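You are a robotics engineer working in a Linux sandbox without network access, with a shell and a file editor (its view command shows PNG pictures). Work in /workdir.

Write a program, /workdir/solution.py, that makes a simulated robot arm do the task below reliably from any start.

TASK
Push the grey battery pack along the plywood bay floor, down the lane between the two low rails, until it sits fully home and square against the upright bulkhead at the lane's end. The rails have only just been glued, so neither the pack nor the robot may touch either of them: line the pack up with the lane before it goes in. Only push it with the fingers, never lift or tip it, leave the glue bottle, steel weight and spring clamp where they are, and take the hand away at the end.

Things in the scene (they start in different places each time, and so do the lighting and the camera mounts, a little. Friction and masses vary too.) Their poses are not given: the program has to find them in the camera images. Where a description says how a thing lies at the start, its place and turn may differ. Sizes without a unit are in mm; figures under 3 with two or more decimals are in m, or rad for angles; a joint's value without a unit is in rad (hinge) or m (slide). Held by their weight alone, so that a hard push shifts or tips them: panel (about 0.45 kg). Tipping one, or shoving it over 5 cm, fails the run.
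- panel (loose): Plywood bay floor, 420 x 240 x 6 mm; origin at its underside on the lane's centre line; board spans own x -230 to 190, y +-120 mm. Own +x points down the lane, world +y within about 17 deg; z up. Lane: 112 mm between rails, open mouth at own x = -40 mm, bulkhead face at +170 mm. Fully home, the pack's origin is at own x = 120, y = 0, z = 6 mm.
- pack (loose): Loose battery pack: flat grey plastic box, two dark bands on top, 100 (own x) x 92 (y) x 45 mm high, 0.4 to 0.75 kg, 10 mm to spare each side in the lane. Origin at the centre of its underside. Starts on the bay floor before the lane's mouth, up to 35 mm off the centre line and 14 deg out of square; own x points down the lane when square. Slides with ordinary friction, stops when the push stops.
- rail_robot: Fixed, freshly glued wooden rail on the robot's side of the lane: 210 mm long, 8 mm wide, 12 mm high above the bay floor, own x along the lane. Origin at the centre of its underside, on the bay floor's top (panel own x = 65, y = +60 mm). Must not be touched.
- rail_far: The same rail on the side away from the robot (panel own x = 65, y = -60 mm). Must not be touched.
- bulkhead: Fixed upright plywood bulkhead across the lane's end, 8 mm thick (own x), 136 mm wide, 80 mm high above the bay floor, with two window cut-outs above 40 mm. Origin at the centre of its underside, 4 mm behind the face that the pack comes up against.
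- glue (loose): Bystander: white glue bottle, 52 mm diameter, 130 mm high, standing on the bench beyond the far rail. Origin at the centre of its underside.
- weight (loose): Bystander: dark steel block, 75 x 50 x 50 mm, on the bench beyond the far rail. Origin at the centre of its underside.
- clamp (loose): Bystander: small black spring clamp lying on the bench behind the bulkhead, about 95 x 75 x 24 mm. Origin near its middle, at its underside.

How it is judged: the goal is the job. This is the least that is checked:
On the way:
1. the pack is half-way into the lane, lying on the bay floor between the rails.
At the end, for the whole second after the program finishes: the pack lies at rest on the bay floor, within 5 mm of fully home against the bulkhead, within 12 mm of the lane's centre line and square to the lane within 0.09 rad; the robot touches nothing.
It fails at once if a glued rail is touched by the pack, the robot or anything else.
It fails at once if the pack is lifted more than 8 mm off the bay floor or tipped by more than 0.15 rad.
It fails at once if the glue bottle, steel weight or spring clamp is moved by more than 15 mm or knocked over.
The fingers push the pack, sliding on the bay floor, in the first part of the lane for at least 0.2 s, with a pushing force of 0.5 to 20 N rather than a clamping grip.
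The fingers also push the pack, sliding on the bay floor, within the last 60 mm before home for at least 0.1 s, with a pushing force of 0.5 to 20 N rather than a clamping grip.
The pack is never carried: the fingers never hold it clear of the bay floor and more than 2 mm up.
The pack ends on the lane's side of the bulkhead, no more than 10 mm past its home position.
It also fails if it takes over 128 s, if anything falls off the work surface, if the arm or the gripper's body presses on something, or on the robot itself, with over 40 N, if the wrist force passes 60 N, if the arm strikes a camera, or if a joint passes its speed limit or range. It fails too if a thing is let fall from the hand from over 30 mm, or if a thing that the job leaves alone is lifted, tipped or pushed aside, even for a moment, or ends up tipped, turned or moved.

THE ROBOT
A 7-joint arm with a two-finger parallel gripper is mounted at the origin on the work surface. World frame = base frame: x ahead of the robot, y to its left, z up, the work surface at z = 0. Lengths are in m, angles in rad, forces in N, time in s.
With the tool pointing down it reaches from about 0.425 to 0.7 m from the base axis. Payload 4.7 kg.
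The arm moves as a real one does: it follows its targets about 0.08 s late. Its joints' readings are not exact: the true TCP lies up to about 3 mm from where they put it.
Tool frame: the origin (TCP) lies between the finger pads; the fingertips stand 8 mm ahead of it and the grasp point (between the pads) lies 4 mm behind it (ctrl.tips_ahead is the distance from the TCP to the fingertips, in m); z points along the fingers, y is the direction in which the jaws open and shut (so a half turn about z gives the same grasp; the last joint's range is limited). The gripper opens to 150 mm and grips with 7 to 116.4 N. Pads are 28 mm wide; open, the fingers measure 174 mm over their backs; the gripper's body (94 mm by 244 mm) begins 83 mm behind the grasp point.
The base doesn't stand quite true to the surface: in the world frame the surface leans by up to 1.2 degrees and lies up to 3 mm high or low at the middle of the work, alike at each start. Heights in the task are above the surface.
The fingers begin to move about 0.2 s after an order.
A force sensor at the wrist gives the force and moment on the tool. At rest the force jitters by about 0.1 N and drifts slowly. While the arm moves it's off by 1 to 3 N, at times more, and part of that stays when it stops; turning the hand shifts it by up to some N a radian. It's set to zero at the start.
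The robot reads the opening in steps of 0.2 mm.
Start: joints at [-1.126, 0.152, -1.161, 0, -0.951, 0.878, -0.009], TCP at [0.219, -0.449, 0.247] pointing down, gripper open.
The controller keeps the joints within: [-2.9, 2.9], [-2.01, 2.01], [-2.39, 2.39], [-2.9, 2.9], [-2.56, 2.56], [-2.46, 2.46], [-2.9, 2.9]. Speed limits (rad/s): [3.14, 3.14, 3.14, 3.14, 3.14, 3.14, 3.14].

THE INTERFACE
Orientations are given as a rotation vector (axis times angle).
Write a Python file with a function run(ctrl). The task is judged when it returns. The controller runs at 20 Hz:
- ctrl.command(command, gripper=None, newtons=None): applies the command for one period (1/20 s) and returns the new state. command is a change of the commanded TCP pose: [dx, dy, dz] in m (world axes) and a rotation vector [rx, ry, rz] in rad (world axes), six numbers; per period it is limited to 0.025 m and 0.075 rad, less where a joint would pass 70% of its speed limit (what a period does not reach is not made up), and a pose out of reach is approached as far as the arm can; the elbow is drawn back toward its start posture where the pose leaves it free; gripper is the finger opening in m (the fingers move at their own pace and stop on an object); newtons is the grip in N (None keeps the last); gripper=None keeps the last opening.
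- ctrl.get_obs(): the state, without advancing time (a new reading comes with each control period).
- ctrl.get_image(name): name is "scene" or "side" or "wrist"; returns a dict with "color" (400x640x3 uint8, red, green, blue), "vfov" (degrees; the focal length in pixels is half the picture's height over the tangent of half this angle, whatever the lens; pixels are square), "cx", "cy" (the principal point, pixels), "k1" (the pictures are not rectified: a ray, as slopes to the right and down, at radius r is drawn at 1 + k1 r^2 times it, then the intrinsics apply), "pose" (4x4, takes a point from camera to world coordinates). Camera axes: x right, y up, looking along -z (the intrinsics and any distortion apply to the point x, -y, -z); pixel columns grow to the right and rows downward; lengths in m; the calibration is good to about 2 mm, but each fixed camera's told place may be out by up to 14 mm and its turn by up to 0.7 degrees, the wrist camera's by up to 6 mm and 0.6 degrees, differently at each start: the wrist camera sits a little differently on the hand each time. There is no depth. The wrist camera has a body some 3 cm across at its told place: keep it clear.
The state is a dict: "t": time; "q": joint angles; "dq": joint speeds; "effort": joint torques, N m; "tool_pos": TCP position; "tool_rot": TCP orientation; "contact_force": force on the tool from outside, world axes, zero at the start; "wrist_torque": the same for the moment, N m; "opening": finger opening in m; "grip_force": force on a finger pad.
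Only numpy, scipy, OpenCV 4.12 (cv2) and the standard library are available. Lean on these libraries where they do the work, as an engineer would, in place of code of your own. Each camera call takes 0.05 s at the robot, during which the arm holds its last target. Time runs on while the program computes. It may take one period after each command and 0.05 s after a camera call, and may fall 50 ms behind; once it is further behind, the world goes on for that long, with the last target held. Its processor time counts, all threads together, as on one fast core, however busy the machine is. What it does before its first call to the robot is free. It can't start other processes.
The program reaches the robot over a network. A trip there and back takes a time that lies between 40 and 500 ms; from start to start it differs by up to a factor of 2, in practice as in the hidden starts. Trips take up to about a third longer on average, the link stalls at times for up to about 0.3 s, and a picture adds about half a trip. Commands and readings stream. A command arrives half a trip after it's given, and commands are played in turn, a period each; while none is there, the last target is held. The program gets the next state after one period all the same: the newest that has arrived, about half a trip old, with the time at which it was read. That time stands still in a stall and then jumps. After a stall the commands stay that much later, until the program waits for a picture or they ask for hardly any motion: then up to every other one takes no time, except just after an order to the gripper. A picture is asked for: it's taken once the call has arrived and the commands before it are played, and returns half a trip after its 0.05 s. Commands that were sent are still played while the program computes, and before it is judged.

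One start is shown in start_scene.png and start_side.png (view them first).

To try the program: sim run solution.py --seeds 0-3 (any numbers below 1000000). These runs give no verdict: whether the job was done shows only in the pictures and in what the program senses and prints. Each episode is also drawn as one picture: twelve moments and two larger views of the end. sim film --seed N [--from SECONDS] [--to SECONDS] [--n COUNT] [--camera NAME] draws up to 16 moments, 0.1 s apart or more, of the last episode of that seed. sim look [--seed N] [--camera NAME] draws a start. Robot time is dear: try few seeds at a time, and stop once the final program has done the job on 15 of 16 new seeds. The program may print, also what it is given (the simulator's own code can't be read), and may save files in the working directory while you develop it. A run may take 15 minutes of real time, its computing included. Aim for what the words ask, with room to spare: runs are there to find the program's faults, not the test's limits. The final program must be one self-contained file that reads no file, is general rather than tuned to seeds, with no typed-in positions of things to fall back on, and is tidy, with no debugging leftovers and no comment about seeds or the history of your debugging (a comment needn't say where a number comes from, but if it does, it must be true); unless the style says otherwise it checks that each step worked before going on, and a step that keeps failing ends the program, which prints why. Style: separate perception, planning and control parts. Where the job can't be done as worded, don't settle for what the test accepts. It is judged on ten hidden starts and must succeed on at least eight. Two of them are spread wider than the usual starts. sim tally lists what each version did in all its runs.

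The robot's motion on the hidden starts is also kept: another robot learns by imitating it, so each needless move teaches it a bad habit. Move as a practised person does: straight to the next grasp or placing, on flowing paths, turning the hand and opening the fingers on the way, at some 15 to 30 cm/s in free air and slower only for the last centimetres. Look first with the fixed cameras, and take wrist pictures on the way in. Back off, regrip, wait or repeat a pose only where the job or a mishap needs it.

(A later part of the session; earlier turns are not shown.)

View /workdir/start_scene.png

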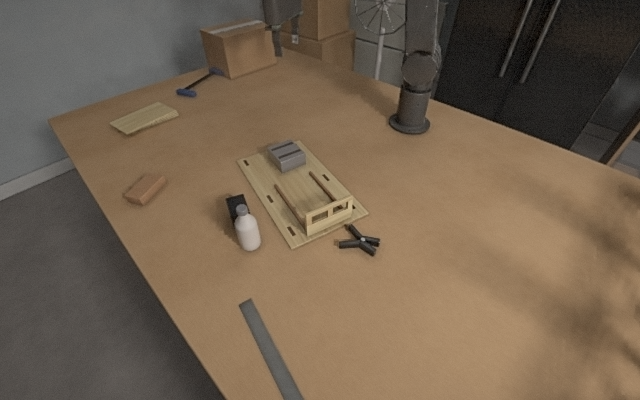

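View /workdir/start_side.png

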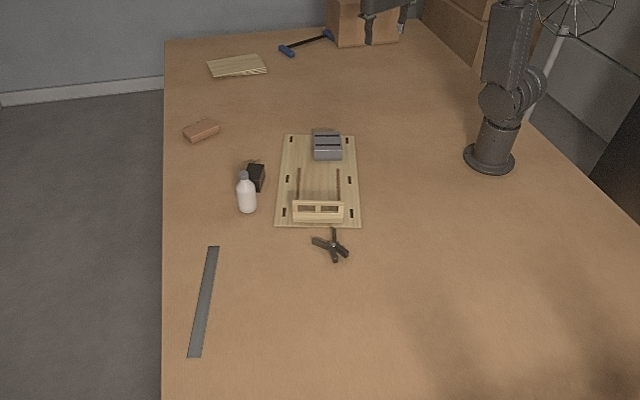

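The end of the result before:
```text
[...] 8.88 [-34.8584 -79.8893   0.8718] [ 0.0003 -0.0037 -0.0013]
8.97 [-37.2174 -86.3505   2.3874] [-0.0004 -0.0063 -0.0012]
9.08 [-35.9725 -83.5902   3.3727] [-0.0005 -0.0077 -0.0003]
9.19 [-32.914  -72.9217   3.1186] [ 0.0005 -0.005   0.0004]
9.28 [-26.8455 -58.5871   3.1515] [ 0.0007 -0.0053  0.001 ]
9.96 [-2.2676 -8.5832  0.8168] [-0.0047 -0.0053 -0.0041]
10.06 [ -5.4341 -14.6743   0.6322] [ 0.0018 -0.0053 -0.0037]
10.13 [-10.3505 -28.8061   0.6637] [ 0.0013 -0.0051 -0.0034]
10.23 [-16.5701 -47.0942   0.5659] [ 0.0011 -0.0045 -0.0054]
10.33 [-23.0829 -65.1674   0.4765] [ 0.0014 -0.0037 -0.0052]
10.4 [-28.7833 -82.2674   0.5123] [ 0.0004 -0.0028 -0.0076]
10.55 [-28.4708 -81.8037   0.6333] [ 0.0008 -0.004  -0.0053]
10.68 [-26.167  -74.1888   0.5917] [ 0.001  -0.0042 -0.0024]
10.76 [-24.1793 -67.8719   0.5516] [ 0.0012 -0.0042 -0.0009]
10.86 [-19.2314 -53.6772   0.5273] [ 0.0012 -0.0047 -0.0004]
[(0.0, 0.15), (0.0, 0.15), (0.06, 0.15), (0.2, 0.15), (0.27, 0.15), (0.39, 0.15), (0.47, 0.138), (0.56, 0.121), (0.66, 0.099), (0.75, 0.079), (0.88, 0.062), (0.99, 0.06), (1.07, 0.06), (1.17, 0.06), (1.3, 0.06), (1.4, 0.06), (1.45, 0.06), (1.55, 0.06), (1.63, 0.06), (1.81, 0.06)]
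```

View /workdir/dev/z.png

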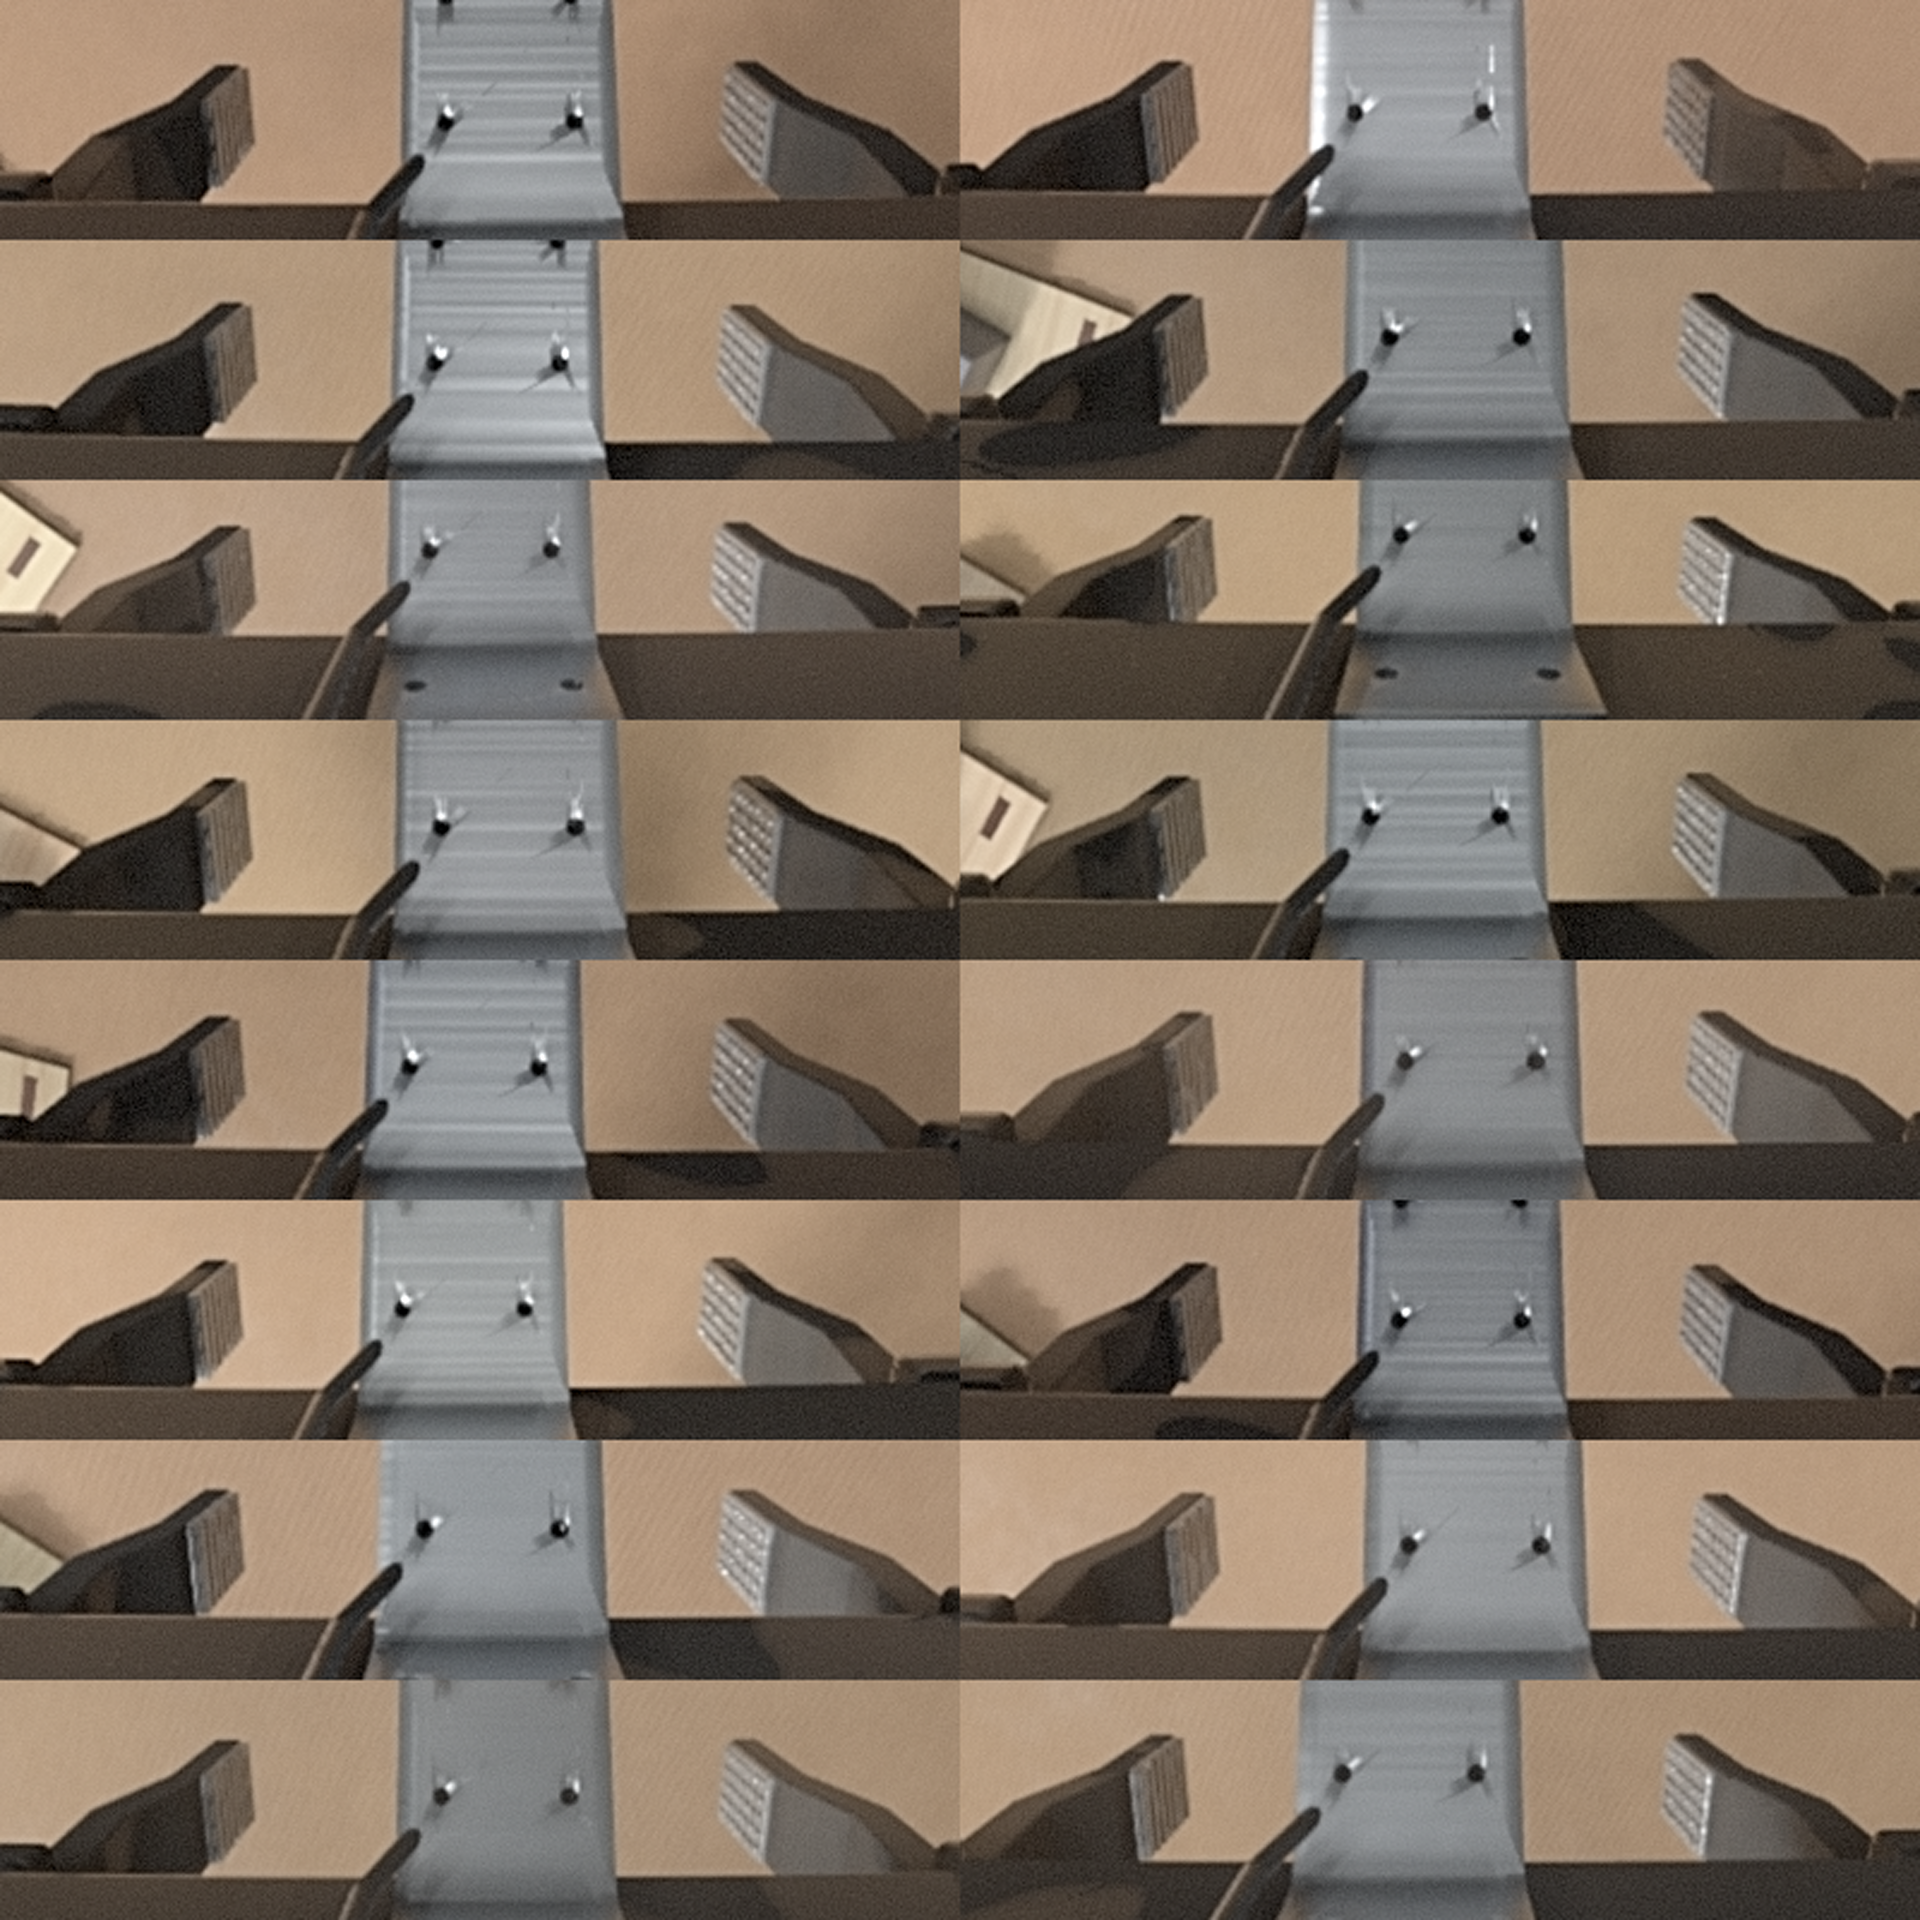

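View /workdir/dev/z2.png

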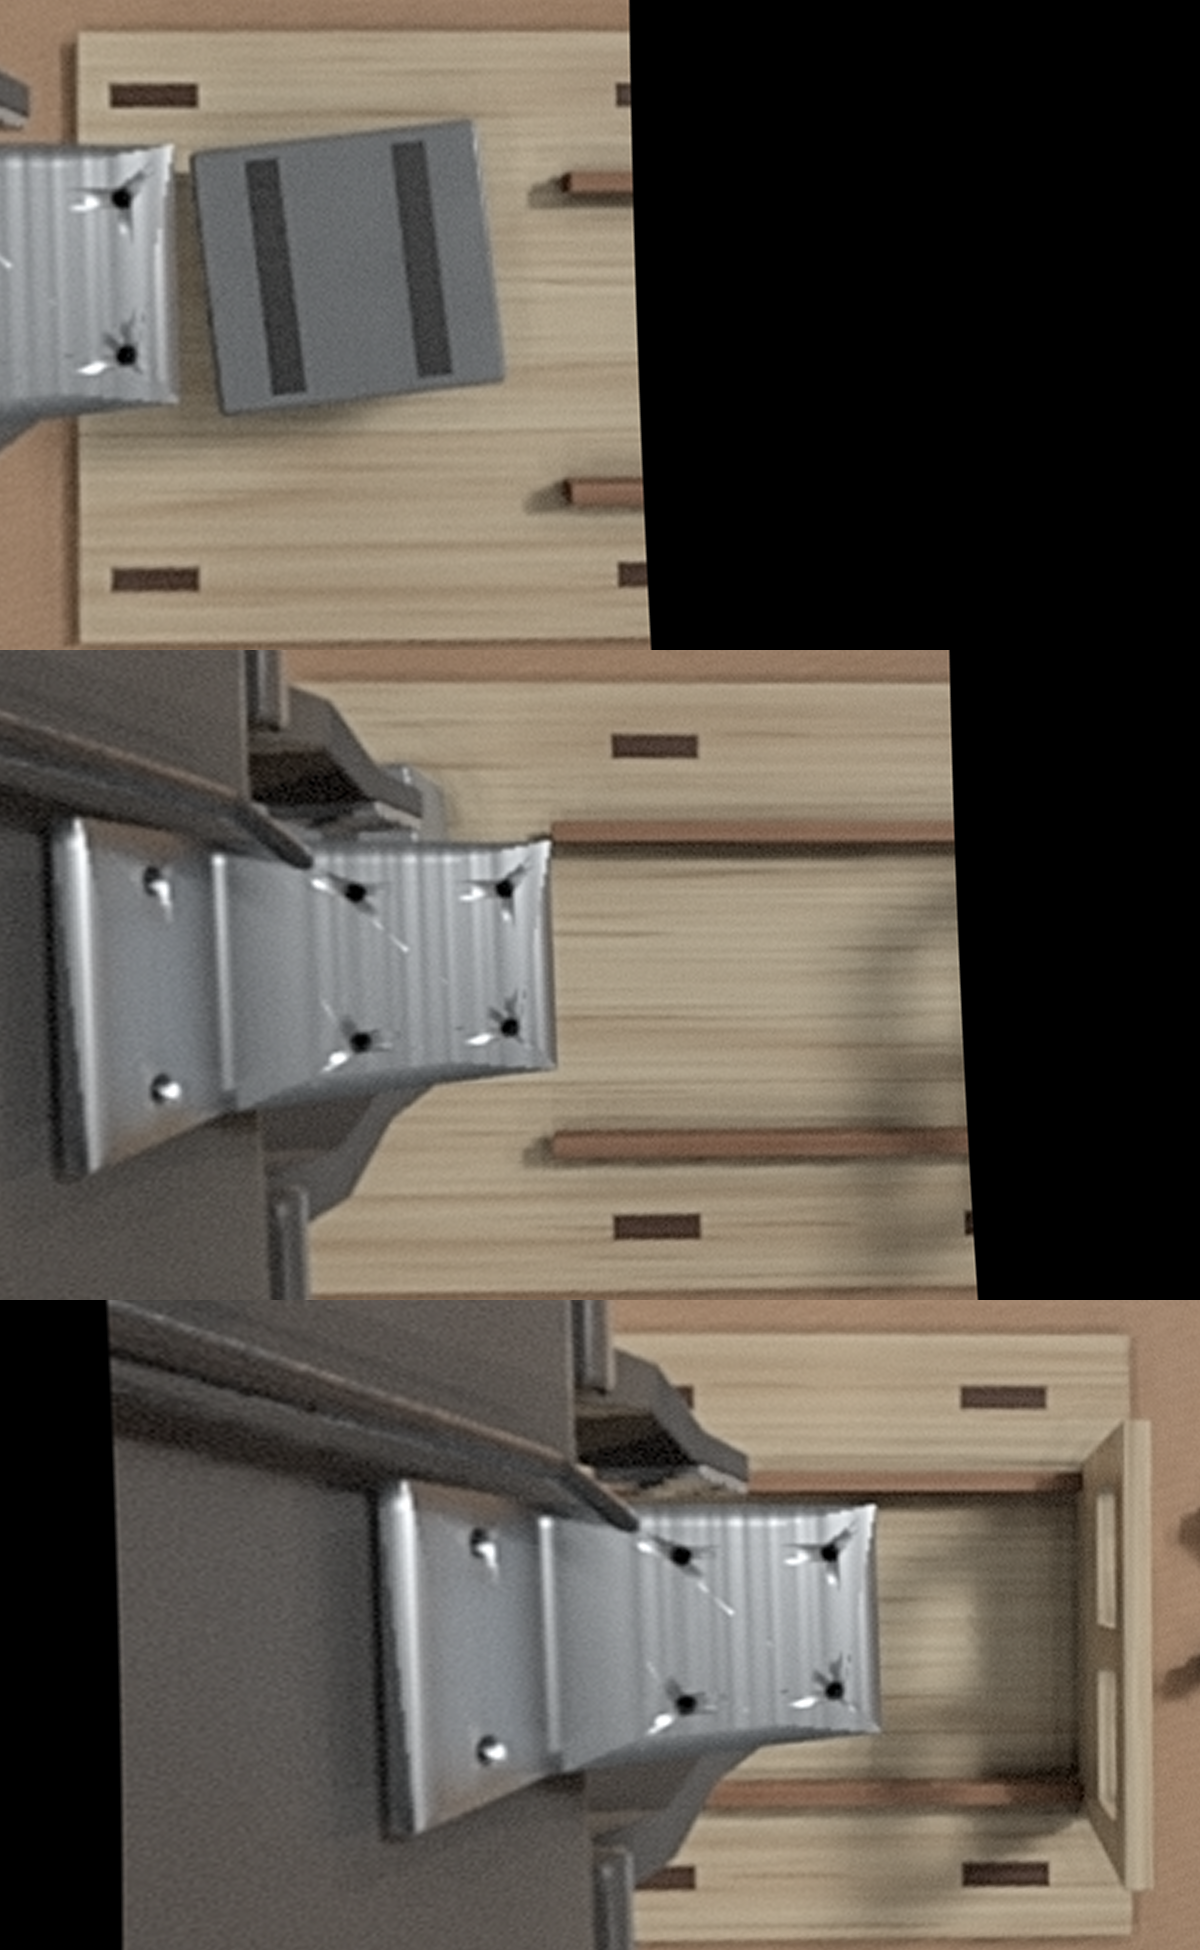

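```bash
cd /workdir/dev; cat > part1.py <<'E'
"""Push the battery pack down the lane until it sits home against the bulkhead.

The fixed cameras find the bay roughly; the wrist camera then measures the pack
against the bay's own edges.  The pack is lined up in front of the lane and
pushed home with two spread fingers against its rear face.

Frames: the bay frame has the panel's axes, with z = 0 on top of the floor.
A "planar pose" is (x, y, yaw) in that frame.  Units are m, rad, N and s.
"""
from dataclasses import dataclass

import cv2
import numpy as np
from scipy.interpolate import CubicSpline
from scipy.optimize import least_squares
from scipy.spatial.transform import Rotation

# ------------------------------------------------------------------ geometry

BOARD_X, BOARD_HALF_WIDTH, BOARD_THICKNESS = (-0.230, 0.190), 0.120, 0.006
MOUTH_X, BULKHEAD_X, HOME_X = -0.040, 0.170, 0.120
LANE_HALF_WIDTH, RAIL_WIDTH, RAIL_HEIGHT = 0.056, 0.008, 0.012
PACK_HALF_LENGTH, PACK_HALF_WIDTH, PACK_HEIGHT = 0.050, 0.046, 0.045
PAD_HALF_WIDTH = 0.014

# Dark markings as (centre x, centre y, half length, half width), measured in wrist pictures.
SLOTS = [(x, y, 0.017, 0.0045) for x in (-0.200, 0.0, 0.140) for y in (-0.095, 0.095)]
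BANDS = [(x, 0.0, 0.005, 0.040) for x in (-0.025, 0.025)]
RAILS = [((MOUTH_X + BULKHEAD_X) / 2, side * (LANE_HALF_WIDTH + RAIL_WIDTH / 2),
          (BULKHEAD_X - MOUTH_X) / 2, RAIL_WIDTH / 2) for side in (-1, 1)]
PACK_OUTLINE = (0.0, 0.0, PACK_HALF_LENGTH, PACK_HALF_WIDTH)


class Failure(Exception):
    """A step failed and the job cannot safely go on."""


def transform(position=(0, 0, 0), rotvec=(0, 0, 0)):
    matrix = np.eye(4)
    matrix[:3, :3] = Rotation.from_rotvec(rotvec).as_matrix()
    matrix[:3, 3] = position
    return matrix


def planar(pose, z=0.0):
    return transform((pose[0], pose[1], z), (0, 0, pose[2]))


def planar_part(matrix):
    return np.array([matrix[0, 3], matrix[1, 3], np.arctan2(matrix[1, 0], matrix[0, 0])])


def apply(matrix, points):
    return points @ matrix[:3, :3].T + matrix[:3, 3]


def corners(rectangle, z=0.0):
    """Corners of a rectangle, anticlockwise seen from above."""
    x, y, a, b = rectangle
    return np.array([[x - a, y - b, z], [x + a, y - b, z], [x + a, y + b, z], [x - a, y + b, z]])


# ---------------------------------------------------------------- perception

# Colour weights (red, green, blue) under which a thing outshines what surrounds it.
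DARK = np.array([-1, -1, -1]) / 3
GREY = np.array([-1.0, 0.0, 1.0])
REDDISH = np.array([2.0, -2.0, 0.0])
PALE = np.array([0.0, 0.0, 1.0])

# The part of a wrist picture (pixels) that the hand and its bracket may hide.
HAND_OUTLINE = np.array([(0, 400), (0, 245), (110, 245), (190, 203), (255, 203), (255, 155),
                         (385, 155), (385, 203), (450, 203), (530, 245), (640, 245), (640, 400)])


class View:
    """One picture with its camera model and a mask of the pixels that show the scene."""

    def __init__(self, shot, hidden=None):
        self.image = shot["color"].astype(np.float32) + 4.0
        self.pose = np.array(shot["pose"], float)
        self.focal = self.image.shape[0] / 2 / np.tan(np.radians(shot["vfov"]) / 2)
        self.centre = np.array([shot["cx"], shot["cy"]])
        self.k1 = shot["k1"]
        self.clear = np.zeros(self.image.shape[:2], np.uint8)
        self.clear[3:-3, 3:-3] = 1
        if hidden is not None:
            cv2.fillPoly(self.clear, [hidden.astype(np.int32)], 0)

    def project(self, points):
        local = (points - self.pose[:3, 3]) @ self.pose[:3, :3]
        slopes = local[..., :2] / local[..., 2:] * (-1, 1)
        stretch = 1 + self.k1 * np.minimum((slopes ** 2).sum(-1, keepdims=True), 4.0)
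        return self.centre + self.focal * slopes * stretch

    def sample(self, pixels, mask=None):
        """Colours at a 2-D array of pixel positions, and whether each can be seen."""
        pixels = pixels.astype(np.float32)
        colours = cv2.remap(self.image, pixels, None, cv2.INTER_LINEAR, borderMode=cv2.BORDER_REPLICATE)
        seen = cv2.remap(self.clear if mask is None else mask, pixels, None, cv2.INTER_NEAREST)
        return colours, seen > 0

    def top_down(self, frame, half_size, step):
        """The picture redrawn on a frame's xy plane, centred on its origin."""
        xs, ys = (np.arange(-round(h / step), round(h / step) + 1) * step for h in half_size)
        x, y = np.meshgrid(xs, ys)
        return self.sample(self.project(apply(frame, np.dstack([x, y, np.zeros_like(x)]))))


def darkness(colours, seen, step):
    """How much darker than its surroundings each narrow marking is, from 0 to 0.5."""
    grey = colours.mean(-1)
    size = int(0.020 / step) | 1
    surroundings = cv2.morphologyEx(grey, cv2.MORPH_CLOSE, np.ones((size, size), np.uint8))
    return np.minimum(1 - grey / surroundings, 0.5) * seen


def greyness(colours, seen):
    value = (colours[..., 2] - colours[..., 0]) / colours.sum(-1)
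    return np.where(seen, value, value[seen].mean() if seen.any() else 0).astype(np.float32)


def draw_template(rectangles, yaw, half_size, step):
    half = np.round(np.array(half_size) / step).astype(int)
    template = np.zeros(2 * half[::-1] + 1, np.uint8)
    for rectangle in rectangles:
        outline = apply(planar((0, 0, yaw)), corners(rectangle))[:, :2] / step + half
        cv2.fillConvexPoly(template, np.round(outline * 16).astype(np.int32), 255, cv2.LINE_AA, 4)
    return template.astype(np.float32)


def match_shapes(layers, yaws, half_size, step):
    """Best planar pose, relative to the maps' centre, of shapes given as (map, rectangles)."""
    best_score, best_pose = -1.0, None
    for yaw in yaws:
        scores = sum(cv2.matchTemplate(image, draw_template(shapes, yaw, half_size, step),
                                       cv2.TM_CCOEFF_NORMED) for image, shapes in layers) / len(layers)
        _, score, _, place = cv2.minMaxLoc(scores)
        if score > best_score:
            offset = (np.array(place) - (np.array(scores.shape[::-1]) - 1) / 2) * step
            best_score, best_pose = score, np.array([*offset, yaw])
    return best_pose, best_score


def search_bay(view, guess, reach, turn, step):
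    """Bay frame near a guess, from the pattern of its slots and rails; and the match score."""
    half_size = np.array([0.240, 0.110 + 0.220 * np.sin(turn)])
    colours, seen = view.top_down(guess, half_size + reach, step)
    yaws = np.linspace(-turn, turn, 2 * int(np.ceil(turn / (12 * step))) + 1)
    pose, score = match_shapes([(darkness(colours, seen, step), SLOTS + RAILS)], yaws, half_size, step)
    return guess @ planar(pose), score


def search_pack(view, bay, guess, reach, turn, step=0.002):
    """Planar pose of the pack near a guess, from its grey, banded top; and the match score."""
    half_size = np.array([0.070, 0.070])
    colours, seen = view.top_down(bay @ planar(guess, PACK_HEIGHT), half_size + reach, step)
    layers = [(greyness(colours, seen), [PACK_OUTLINE]), (darkness(colours, seen, step), BANDS)]
    yaws = np.linspace(-turn, turn, 2 * int(np.ceil(turn / 0.05)) + 1)
    pose, score = match_shapes(layers, yaws, half_size, step)
    return planar_part(planar(guess) @ planar(pose)), score


class Edges:
    """Points along a model's edges, given as (start, end, colour weights).

    Seen by the camera, the thing lies on the left of each edge.
    """

    def __init__(self, segments, spacing=0.003):
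        points, tangents, colours = [], [], []
        for start, end, colour in segments:
            start, end = np.array(start), np.array(end)
            length = np.linalg.norm(end - start)
            count = max(3, int(length / spacing))
            inset = min(0.002, length / 4) / length
            points.append(start + np.linspace(inset, 1 - inset, count)[:, None] * (end - start))
            tangents.append(np.tile((end - start) / length, (count, 1)))
            colours.append(np.tile(colour, (count, 1)))
        self.points, self.tangents, self.colours = map(np.vstack, (points, tangents, colours))

    def detect(self, view, frame, radius, mask=None):
        """Look across each projected edge for its colour step, within a radius in pixels."""
        pixels = view.project(apply(frame, self.points))
        along = view.project(apply(frame, self.points + 0.001 * self.tangents)) - pixels
        along /= np.linalg.norm(along, axis=1, keepdims=True)
        inward = np.stack([along[:, 1], -along[:, 0]], axis=1)
        offsets = np.arange(-radius - 1.5, radius + 1.6, 0.5)
        lines = pixels[:, None] + offsets[:, None] * inward[:, None]
        samples = [view.sample(lines + shift * along[:, None], mask) for shift in (-1, 0, 1)]
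        profile = sum(colours for colours, _ in samples)
        visible = samples[1][1].all(axis=1)
        steps = (profile[:, 4:] - profile[:, :-4]) / profile.mean(axis=1, keepdims=True)
        strength = np.einsum("nmc,nc->nm", steps, self.colours)
        peak = strength.argmax(axis=1)
        inner = np.clip(peak, 1, strength.shape[1] - 2)
        before, top, after = (strength[np.arange(len(peak)), inner + k] for k in (-1, 0, 1))
        shift = offsets[inner + 2] + 0.25 * (before - after) / np.minimum(before - 2 * top + after, -1e-6)
        found = visible & (peak == inner) & (top > 0.10)
        return EdgeMatches(self.points[found], (pixels + shift[:, None] * inward)[found],
                           inward[found], int(visible.sum()))


@dataclass
class EdgeMatches:
    points: np.ndarray
    pixels: np.ndarray
    normals: np.ndarray
    expected: int

    def errors(self, view, frame):
        return ((view.project(apply(frame, self.points)) - self.pixels) * self.normals).sum(axis=1)


def fit_edges(view, edges, frame_of, spread, radii, mask=None):
    """Fit parameters (zero give the guess; `spread` is its uncertainty) to a model's edges.

    Returns the fitted frame and the share of the visible edge points that agree with it.
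    """
    values = np.zeros(len(spread))
    for radius in radii:
        matches = edges.detect(view, frame_of(values * spread), radius, mask)
        if len(matches.points) < 12:
            return frame_of(0 * values), 0.0
        scale = 0.2 * radius

        def residuals(v):
            errors = matches.errors(view, frame_of(v * spread))
            softened = np.sign(errors) * scale * np.sqrt(np.log1p((errors / scale) ** 2))
            return np.concatenate([softened, v])

        values = least_squares(residuals, values, method="lm", ftol=1e-3, max_nfev=100).x
    frame = frame_of(values * spread)
    return frame, (np.abs(matches.errors(view, frame)) < 1.0).sum() / matches.expected


def outline_edges(rectangle, z, colour):
    points = corners(rectangle, z)
    return [(points[i], points[(i + 1) % 4], colour) for i in range(4)]


def bay_edges():
    board = (np.mean(BOARD_X), 0.0, np.ptp(BOARD_X) / 2, BOARD_HALF_WIDTH)
    far_side, _, near_side, rear = outline_edges(board, 0.0, PALE)
    segments = [far_side, near_side, rear]
    for slot in SLOTS:
        segments += outline_edges(slot, 0.0, DARK) * 2
    segments.append(outline_edges(RAILS[0], RAIL_HEIGHT, REDDISH)[0])
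    segments.append(outline_edges(RAILS[1], RAIL_HEIGHT, REDDISH)[2])
    return Edges(segments, spacing=0.004)


def pack_edges():
    segments = outline_edges(PACK_OUTLINE, PACK_HEIGHT - 0.001, GREY)
    for band in BANDS:
        segments += outline_edges(band, PACK_HEIGHT, DARK)
    return Edges(segments)


def fingertip_edges(opening, tip):
    """The end of each pad and of the finger behind it, in the tool frame."""
    y, x, thickness = opening / 2, PAD_HALF_WIDTH, 0.008
    return Edges([((x, y, tip), (-x, y, tip), GREY), ((-x, -y, tip), (x, -y, tip), GREY),
                  ((-x, y + 0.002, tip), (-x, y + thickness, tip), DARK),
                  ((-x, -y - thickness, tip), (-x, -y - 0.002, tip), DARK)], spacing=0.001)
E
cat > t1.py <<'E'
from part1 import *
import pickle,glob,time
np.set_printoptions(precision=4,suppress=True,linewidth=150)
d=pickle.load(open(glob.glob('p_*')[0],'rb'))
bays=[];packs=[]
for n in ['scene','side']:
    t=time.time();v=View(d[n]); b,s=search_bay(v,planar((.56,0,np.pi/2),.006),.25,.5,.004); b,s2=search_bay(v,b,.012,.05,.002)
    p,s3=search_pack(v,b,(-.15,0,0),.07,.4); print(planar_part(b),s,s2,p,s3,time.time()-t); bays.append(planar_part(b));packs.append(p)
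bay=planar(np.mean(bays,0),.006);pack=np.mean(packs,0)
D,log=pickle.load(open('hover.pkl','rb'))
BE,PE=bay_edges(),pack_edges()
out=[]
for i,(im,o,_,_) in enumerate(D):
    t=time.time();v=View(im,HAND_OUTLINE)
    if i==0: bay,s=search_bay(v,bay,.03,.06,.002); print(s)
    b0=bay
    bay,q=fit_edges(v,BE,lambda x:b0@transform(x[:3],x[3:]),np.array([.005,.005,.005,.015,.015,.02]),(6,3,2))
    print(bay[:3,3],Rotation.from_matrix(bay[:3,:3]).as_euler('ZYX'),q,time.time()-t)
    img=cv2.resize(im['color'],None,fx=3,fy=3,interpolation=cv2.INTER_CUBIC)
    for u in v.project(apply(bay,BE.points)): cv2.circle(img,tuple(int(k) for k in u*3+1.5),1,(0,255,0),-1)
    if i<4:
        p0,s=search_pack(v,bay,pack,.02,.2)
        f,q=fit_edges(v,PE,lambda x:bay@planar(p0+x[:3],x[3]),np.array([.005,.005,.05,.002]),(5,2)); f=np.linalg.inv(bay)@f;print('   ',p0,s,planar_part(f),f[2,3],q,time.time()-t)
        m=PE.detect(v,bay@f,2); e=m.errors(v,bay@f)
        for nm,k in dict(rear=m.points[:,0]<-.0499,front=m.points[:,0]>.0499,l=m.points[:,1]>.0459,r=m.points[:,1]<-.0459,bend=abs(abs(m.points[:,1])-.04)<1e-5,bo=abs(abs(m.points[:,0])-.03)<1e-5,bi=abs(abs(m.points[:,0])-.02)<1e-5).items(): print('     ',nm,np.median(e[k]).round(2),end='')
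        print()
        for u in v.project(apply(bay@f,PE.points)): cv2.circle(img,tuple(int(k) for k in u*3+1.5),1,(255,0,0),-1)
    m=BE.detect(v,bay,2); e=m.errors(v,bay); P=m.points
    for nm,k in dict(side=abs(P[:,1])>.1199,rear=P[:,0]<-.2299,rail=P[:,2]>0,so=abs(abs(P[:,1])-.0995)<1e-5,si=abs(abs(P[:,1])-.0905)<1e-5,**{str(x):abs(P[:,0]-x)<1e-5 for x in (-.217,-.183,-.017,.017,.123,.157)}).items():
        if k.any(): print('     ',nm,np.median(e[k]).round(2),end='')
    print()
    out.append(img[:750,500:1500])
cv2.imwrite('z.png',np.vstack([np.hstack(out[i:i+2]) for i in (0,2,4)])[...,::-1])
o=d['obs'];T=transform(o['tool_pos'],o['tool_rot']);FE=fingertip_edges(.15,.008);out=[]
for s in range(16):
    im=dict(d['wrist']); im['color']=cv2.imread(f'look_wrist_{s}.png')[...,::-1]; v=View(im)
    f,q=fit_edges(v,FE,lambda x:T@transform(x),np.array([.006]*3),(8,4,2)); print((np.linalg.inv(T)@f)[:3,3],q)
    img=cv2.resize(im['color'],None,fx=4,fy=4,interpolation=cv2.INTER_CUBIC)
    for u in v.project(apply(f,FE.points)): cv2.circle(img,tuple(int(k) for k in u*4+2),1,(255,0,0),-1)
    out.append(np.hstack([img[820:1040,760:960],img[820:1040,1600:1800]]))
cv2.imwrite('z2.png',np.vstack([np.hstack(out[i:i+4]) for i in (0,4,8,12)])[...,::-1])
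E
python3 t1.py
```

View /workdir/dev/z.png

View /workdir/dev/z2.png

```text
[0.588  0.012  1.2693] 0.563365638256073 0.588437557220459 [-0.13  0.03  0.1 ] 0.7918688058853149 0.06510353088378906
[0.6005 0.0299 1.2814] 0.45683223009109497 0.5118211507797241 [-0.126  0.03   0.1  ] 0.7446101903915405 0.05900716781616211
0.1317244917154312
[0.5978 0.0154 0.0094] [1.2879 0.012  0.0057] 0.7948717948717948 0.027393341064453125
    [-0.1198  0.0288  0.1   ] 0.9092239141464233 [-0.1206  0.0307  0.1149] -0.0006352159711104713 0.41545893719806765 0.04959893226623535
      rear nan      front 0.1      l 0.02      r -0.14      bend -0.01      bo 0.3      bi 0.68
      side -0.02      rail 0.04      so 0.35      si 0.03      -0.183 0.04
[0.6    0.0224 0.0094] [1.2876 0.0133 0.0079] 1.0 0.010087966918945312
    [-0.128  0.03   0.1  ] 0.9017231464385986 [-0.128   0.0309  0.1158] -0.0006925144979944634 0.40096618357487923 0.03173255920410156
      rear nan      front 0.07      l -0.04      r -0.18      bend -0.08      bo 0.27      bi 0.69
      side -0.03      rail 0.08      so 0.2      si 0.04      -0.217 0.09      -0.183 0.0      -0.017 -0.18
[0.6009 0.0224 0.0094] [1.2871 0.0132 0.0087] 1.0 0.009650945663452148
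    [-0.128  0.03   0.1  ] 0.8842617273330688 [-0.1277  0.0305  0.093 ] -0.00019477099726914263 0.3062200956937799 0.030301570892333984
      rear nan      front 0.81      l 0.34      r -0.3      bend -0.07      bo 0.86      bi 1.0
      side -0.0      so 0.43      si 0.29      -0.183 0.01
[0.6013 0.0227 0.0089] [1.2858 0.0156 0.0027] 1.0 0.010294675827026367
    [-0.128  0.03   0.1  ] 0.8585904240608215 [-0.1271  0.0295  0.1213] 0.00021587781639429045 0.3316831683168317 0.03186845779418945
      rear -1.57      front nan      l -0.08      r 0.27      bend -0.15      bo 0.06      bi -0.1
      side -0.04      so 0.52      si 0.17      -0.183 0.02
[0.6006 0.022  0.0092] [1.2874 0.0201 0.0018] 0.8832684824902723 0.010869503021240234
      side -0.04      rail 0.2      so 0.39      si 0.14      -0.017 0.17      0.017 0.05
[0.6011 0.0212 0.0092] [1.287  0.0164 0.0056] 0.9343434343434344 0.010113000869750977
      side -0.06      rail -0.02      so 0.28      si -0.0      0.123 0.07      0.157 0.07
[ 0.0025 -0.0003 -0.0063] 0.3939393939393939
[-0.  0.  0.] 0.0
[ 0.0034 -0.0013 -0.0016] 0.30303030303030304
[ 0.0006 -0.0015 -0.0007] 0.21212121212121213
[-0.0017  0.0004  0.0006] 0.30303030303030304
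[-0.0047 -0.0019  0.0005] 0.4393939393939394
[ 0.0011 -0.0038 -0.0018] 0.12121212121212122
[ 0.0006 -0.0001 -0.0002] 0.3484848484848485
[ 0.0021  0.0005 -0.0005] 0.4090909090909091
[-0.0004 -0.0039 -0.0015] 0.16666666666666666
[0.0025 0.0041 0.0007] 0.25757575757575757
[ 0.0034 -0.0017 -0.0017] 0.22727272727272727
[-0.0006 -0.0015 -0.0004] 0.48484848484848486
[-0.  0.  0.] 0.0
[ 0.0023 -0.0019 -0.0014] 0.22727272727272727
[0.0012 0.0032 0.0008] 0.3333333333333333
numpy/_core/fromnumeric.py:3860: RuntimeWarning: Mean of empty slice.
  return _methods._mean(a, axis=axis, dtype=dtype,
numpy/_core/_methods.py:144: RuntimeWarning: invalid value encountered in scalar divide
  ret = ret.dtype.type(ret / rcount)
```

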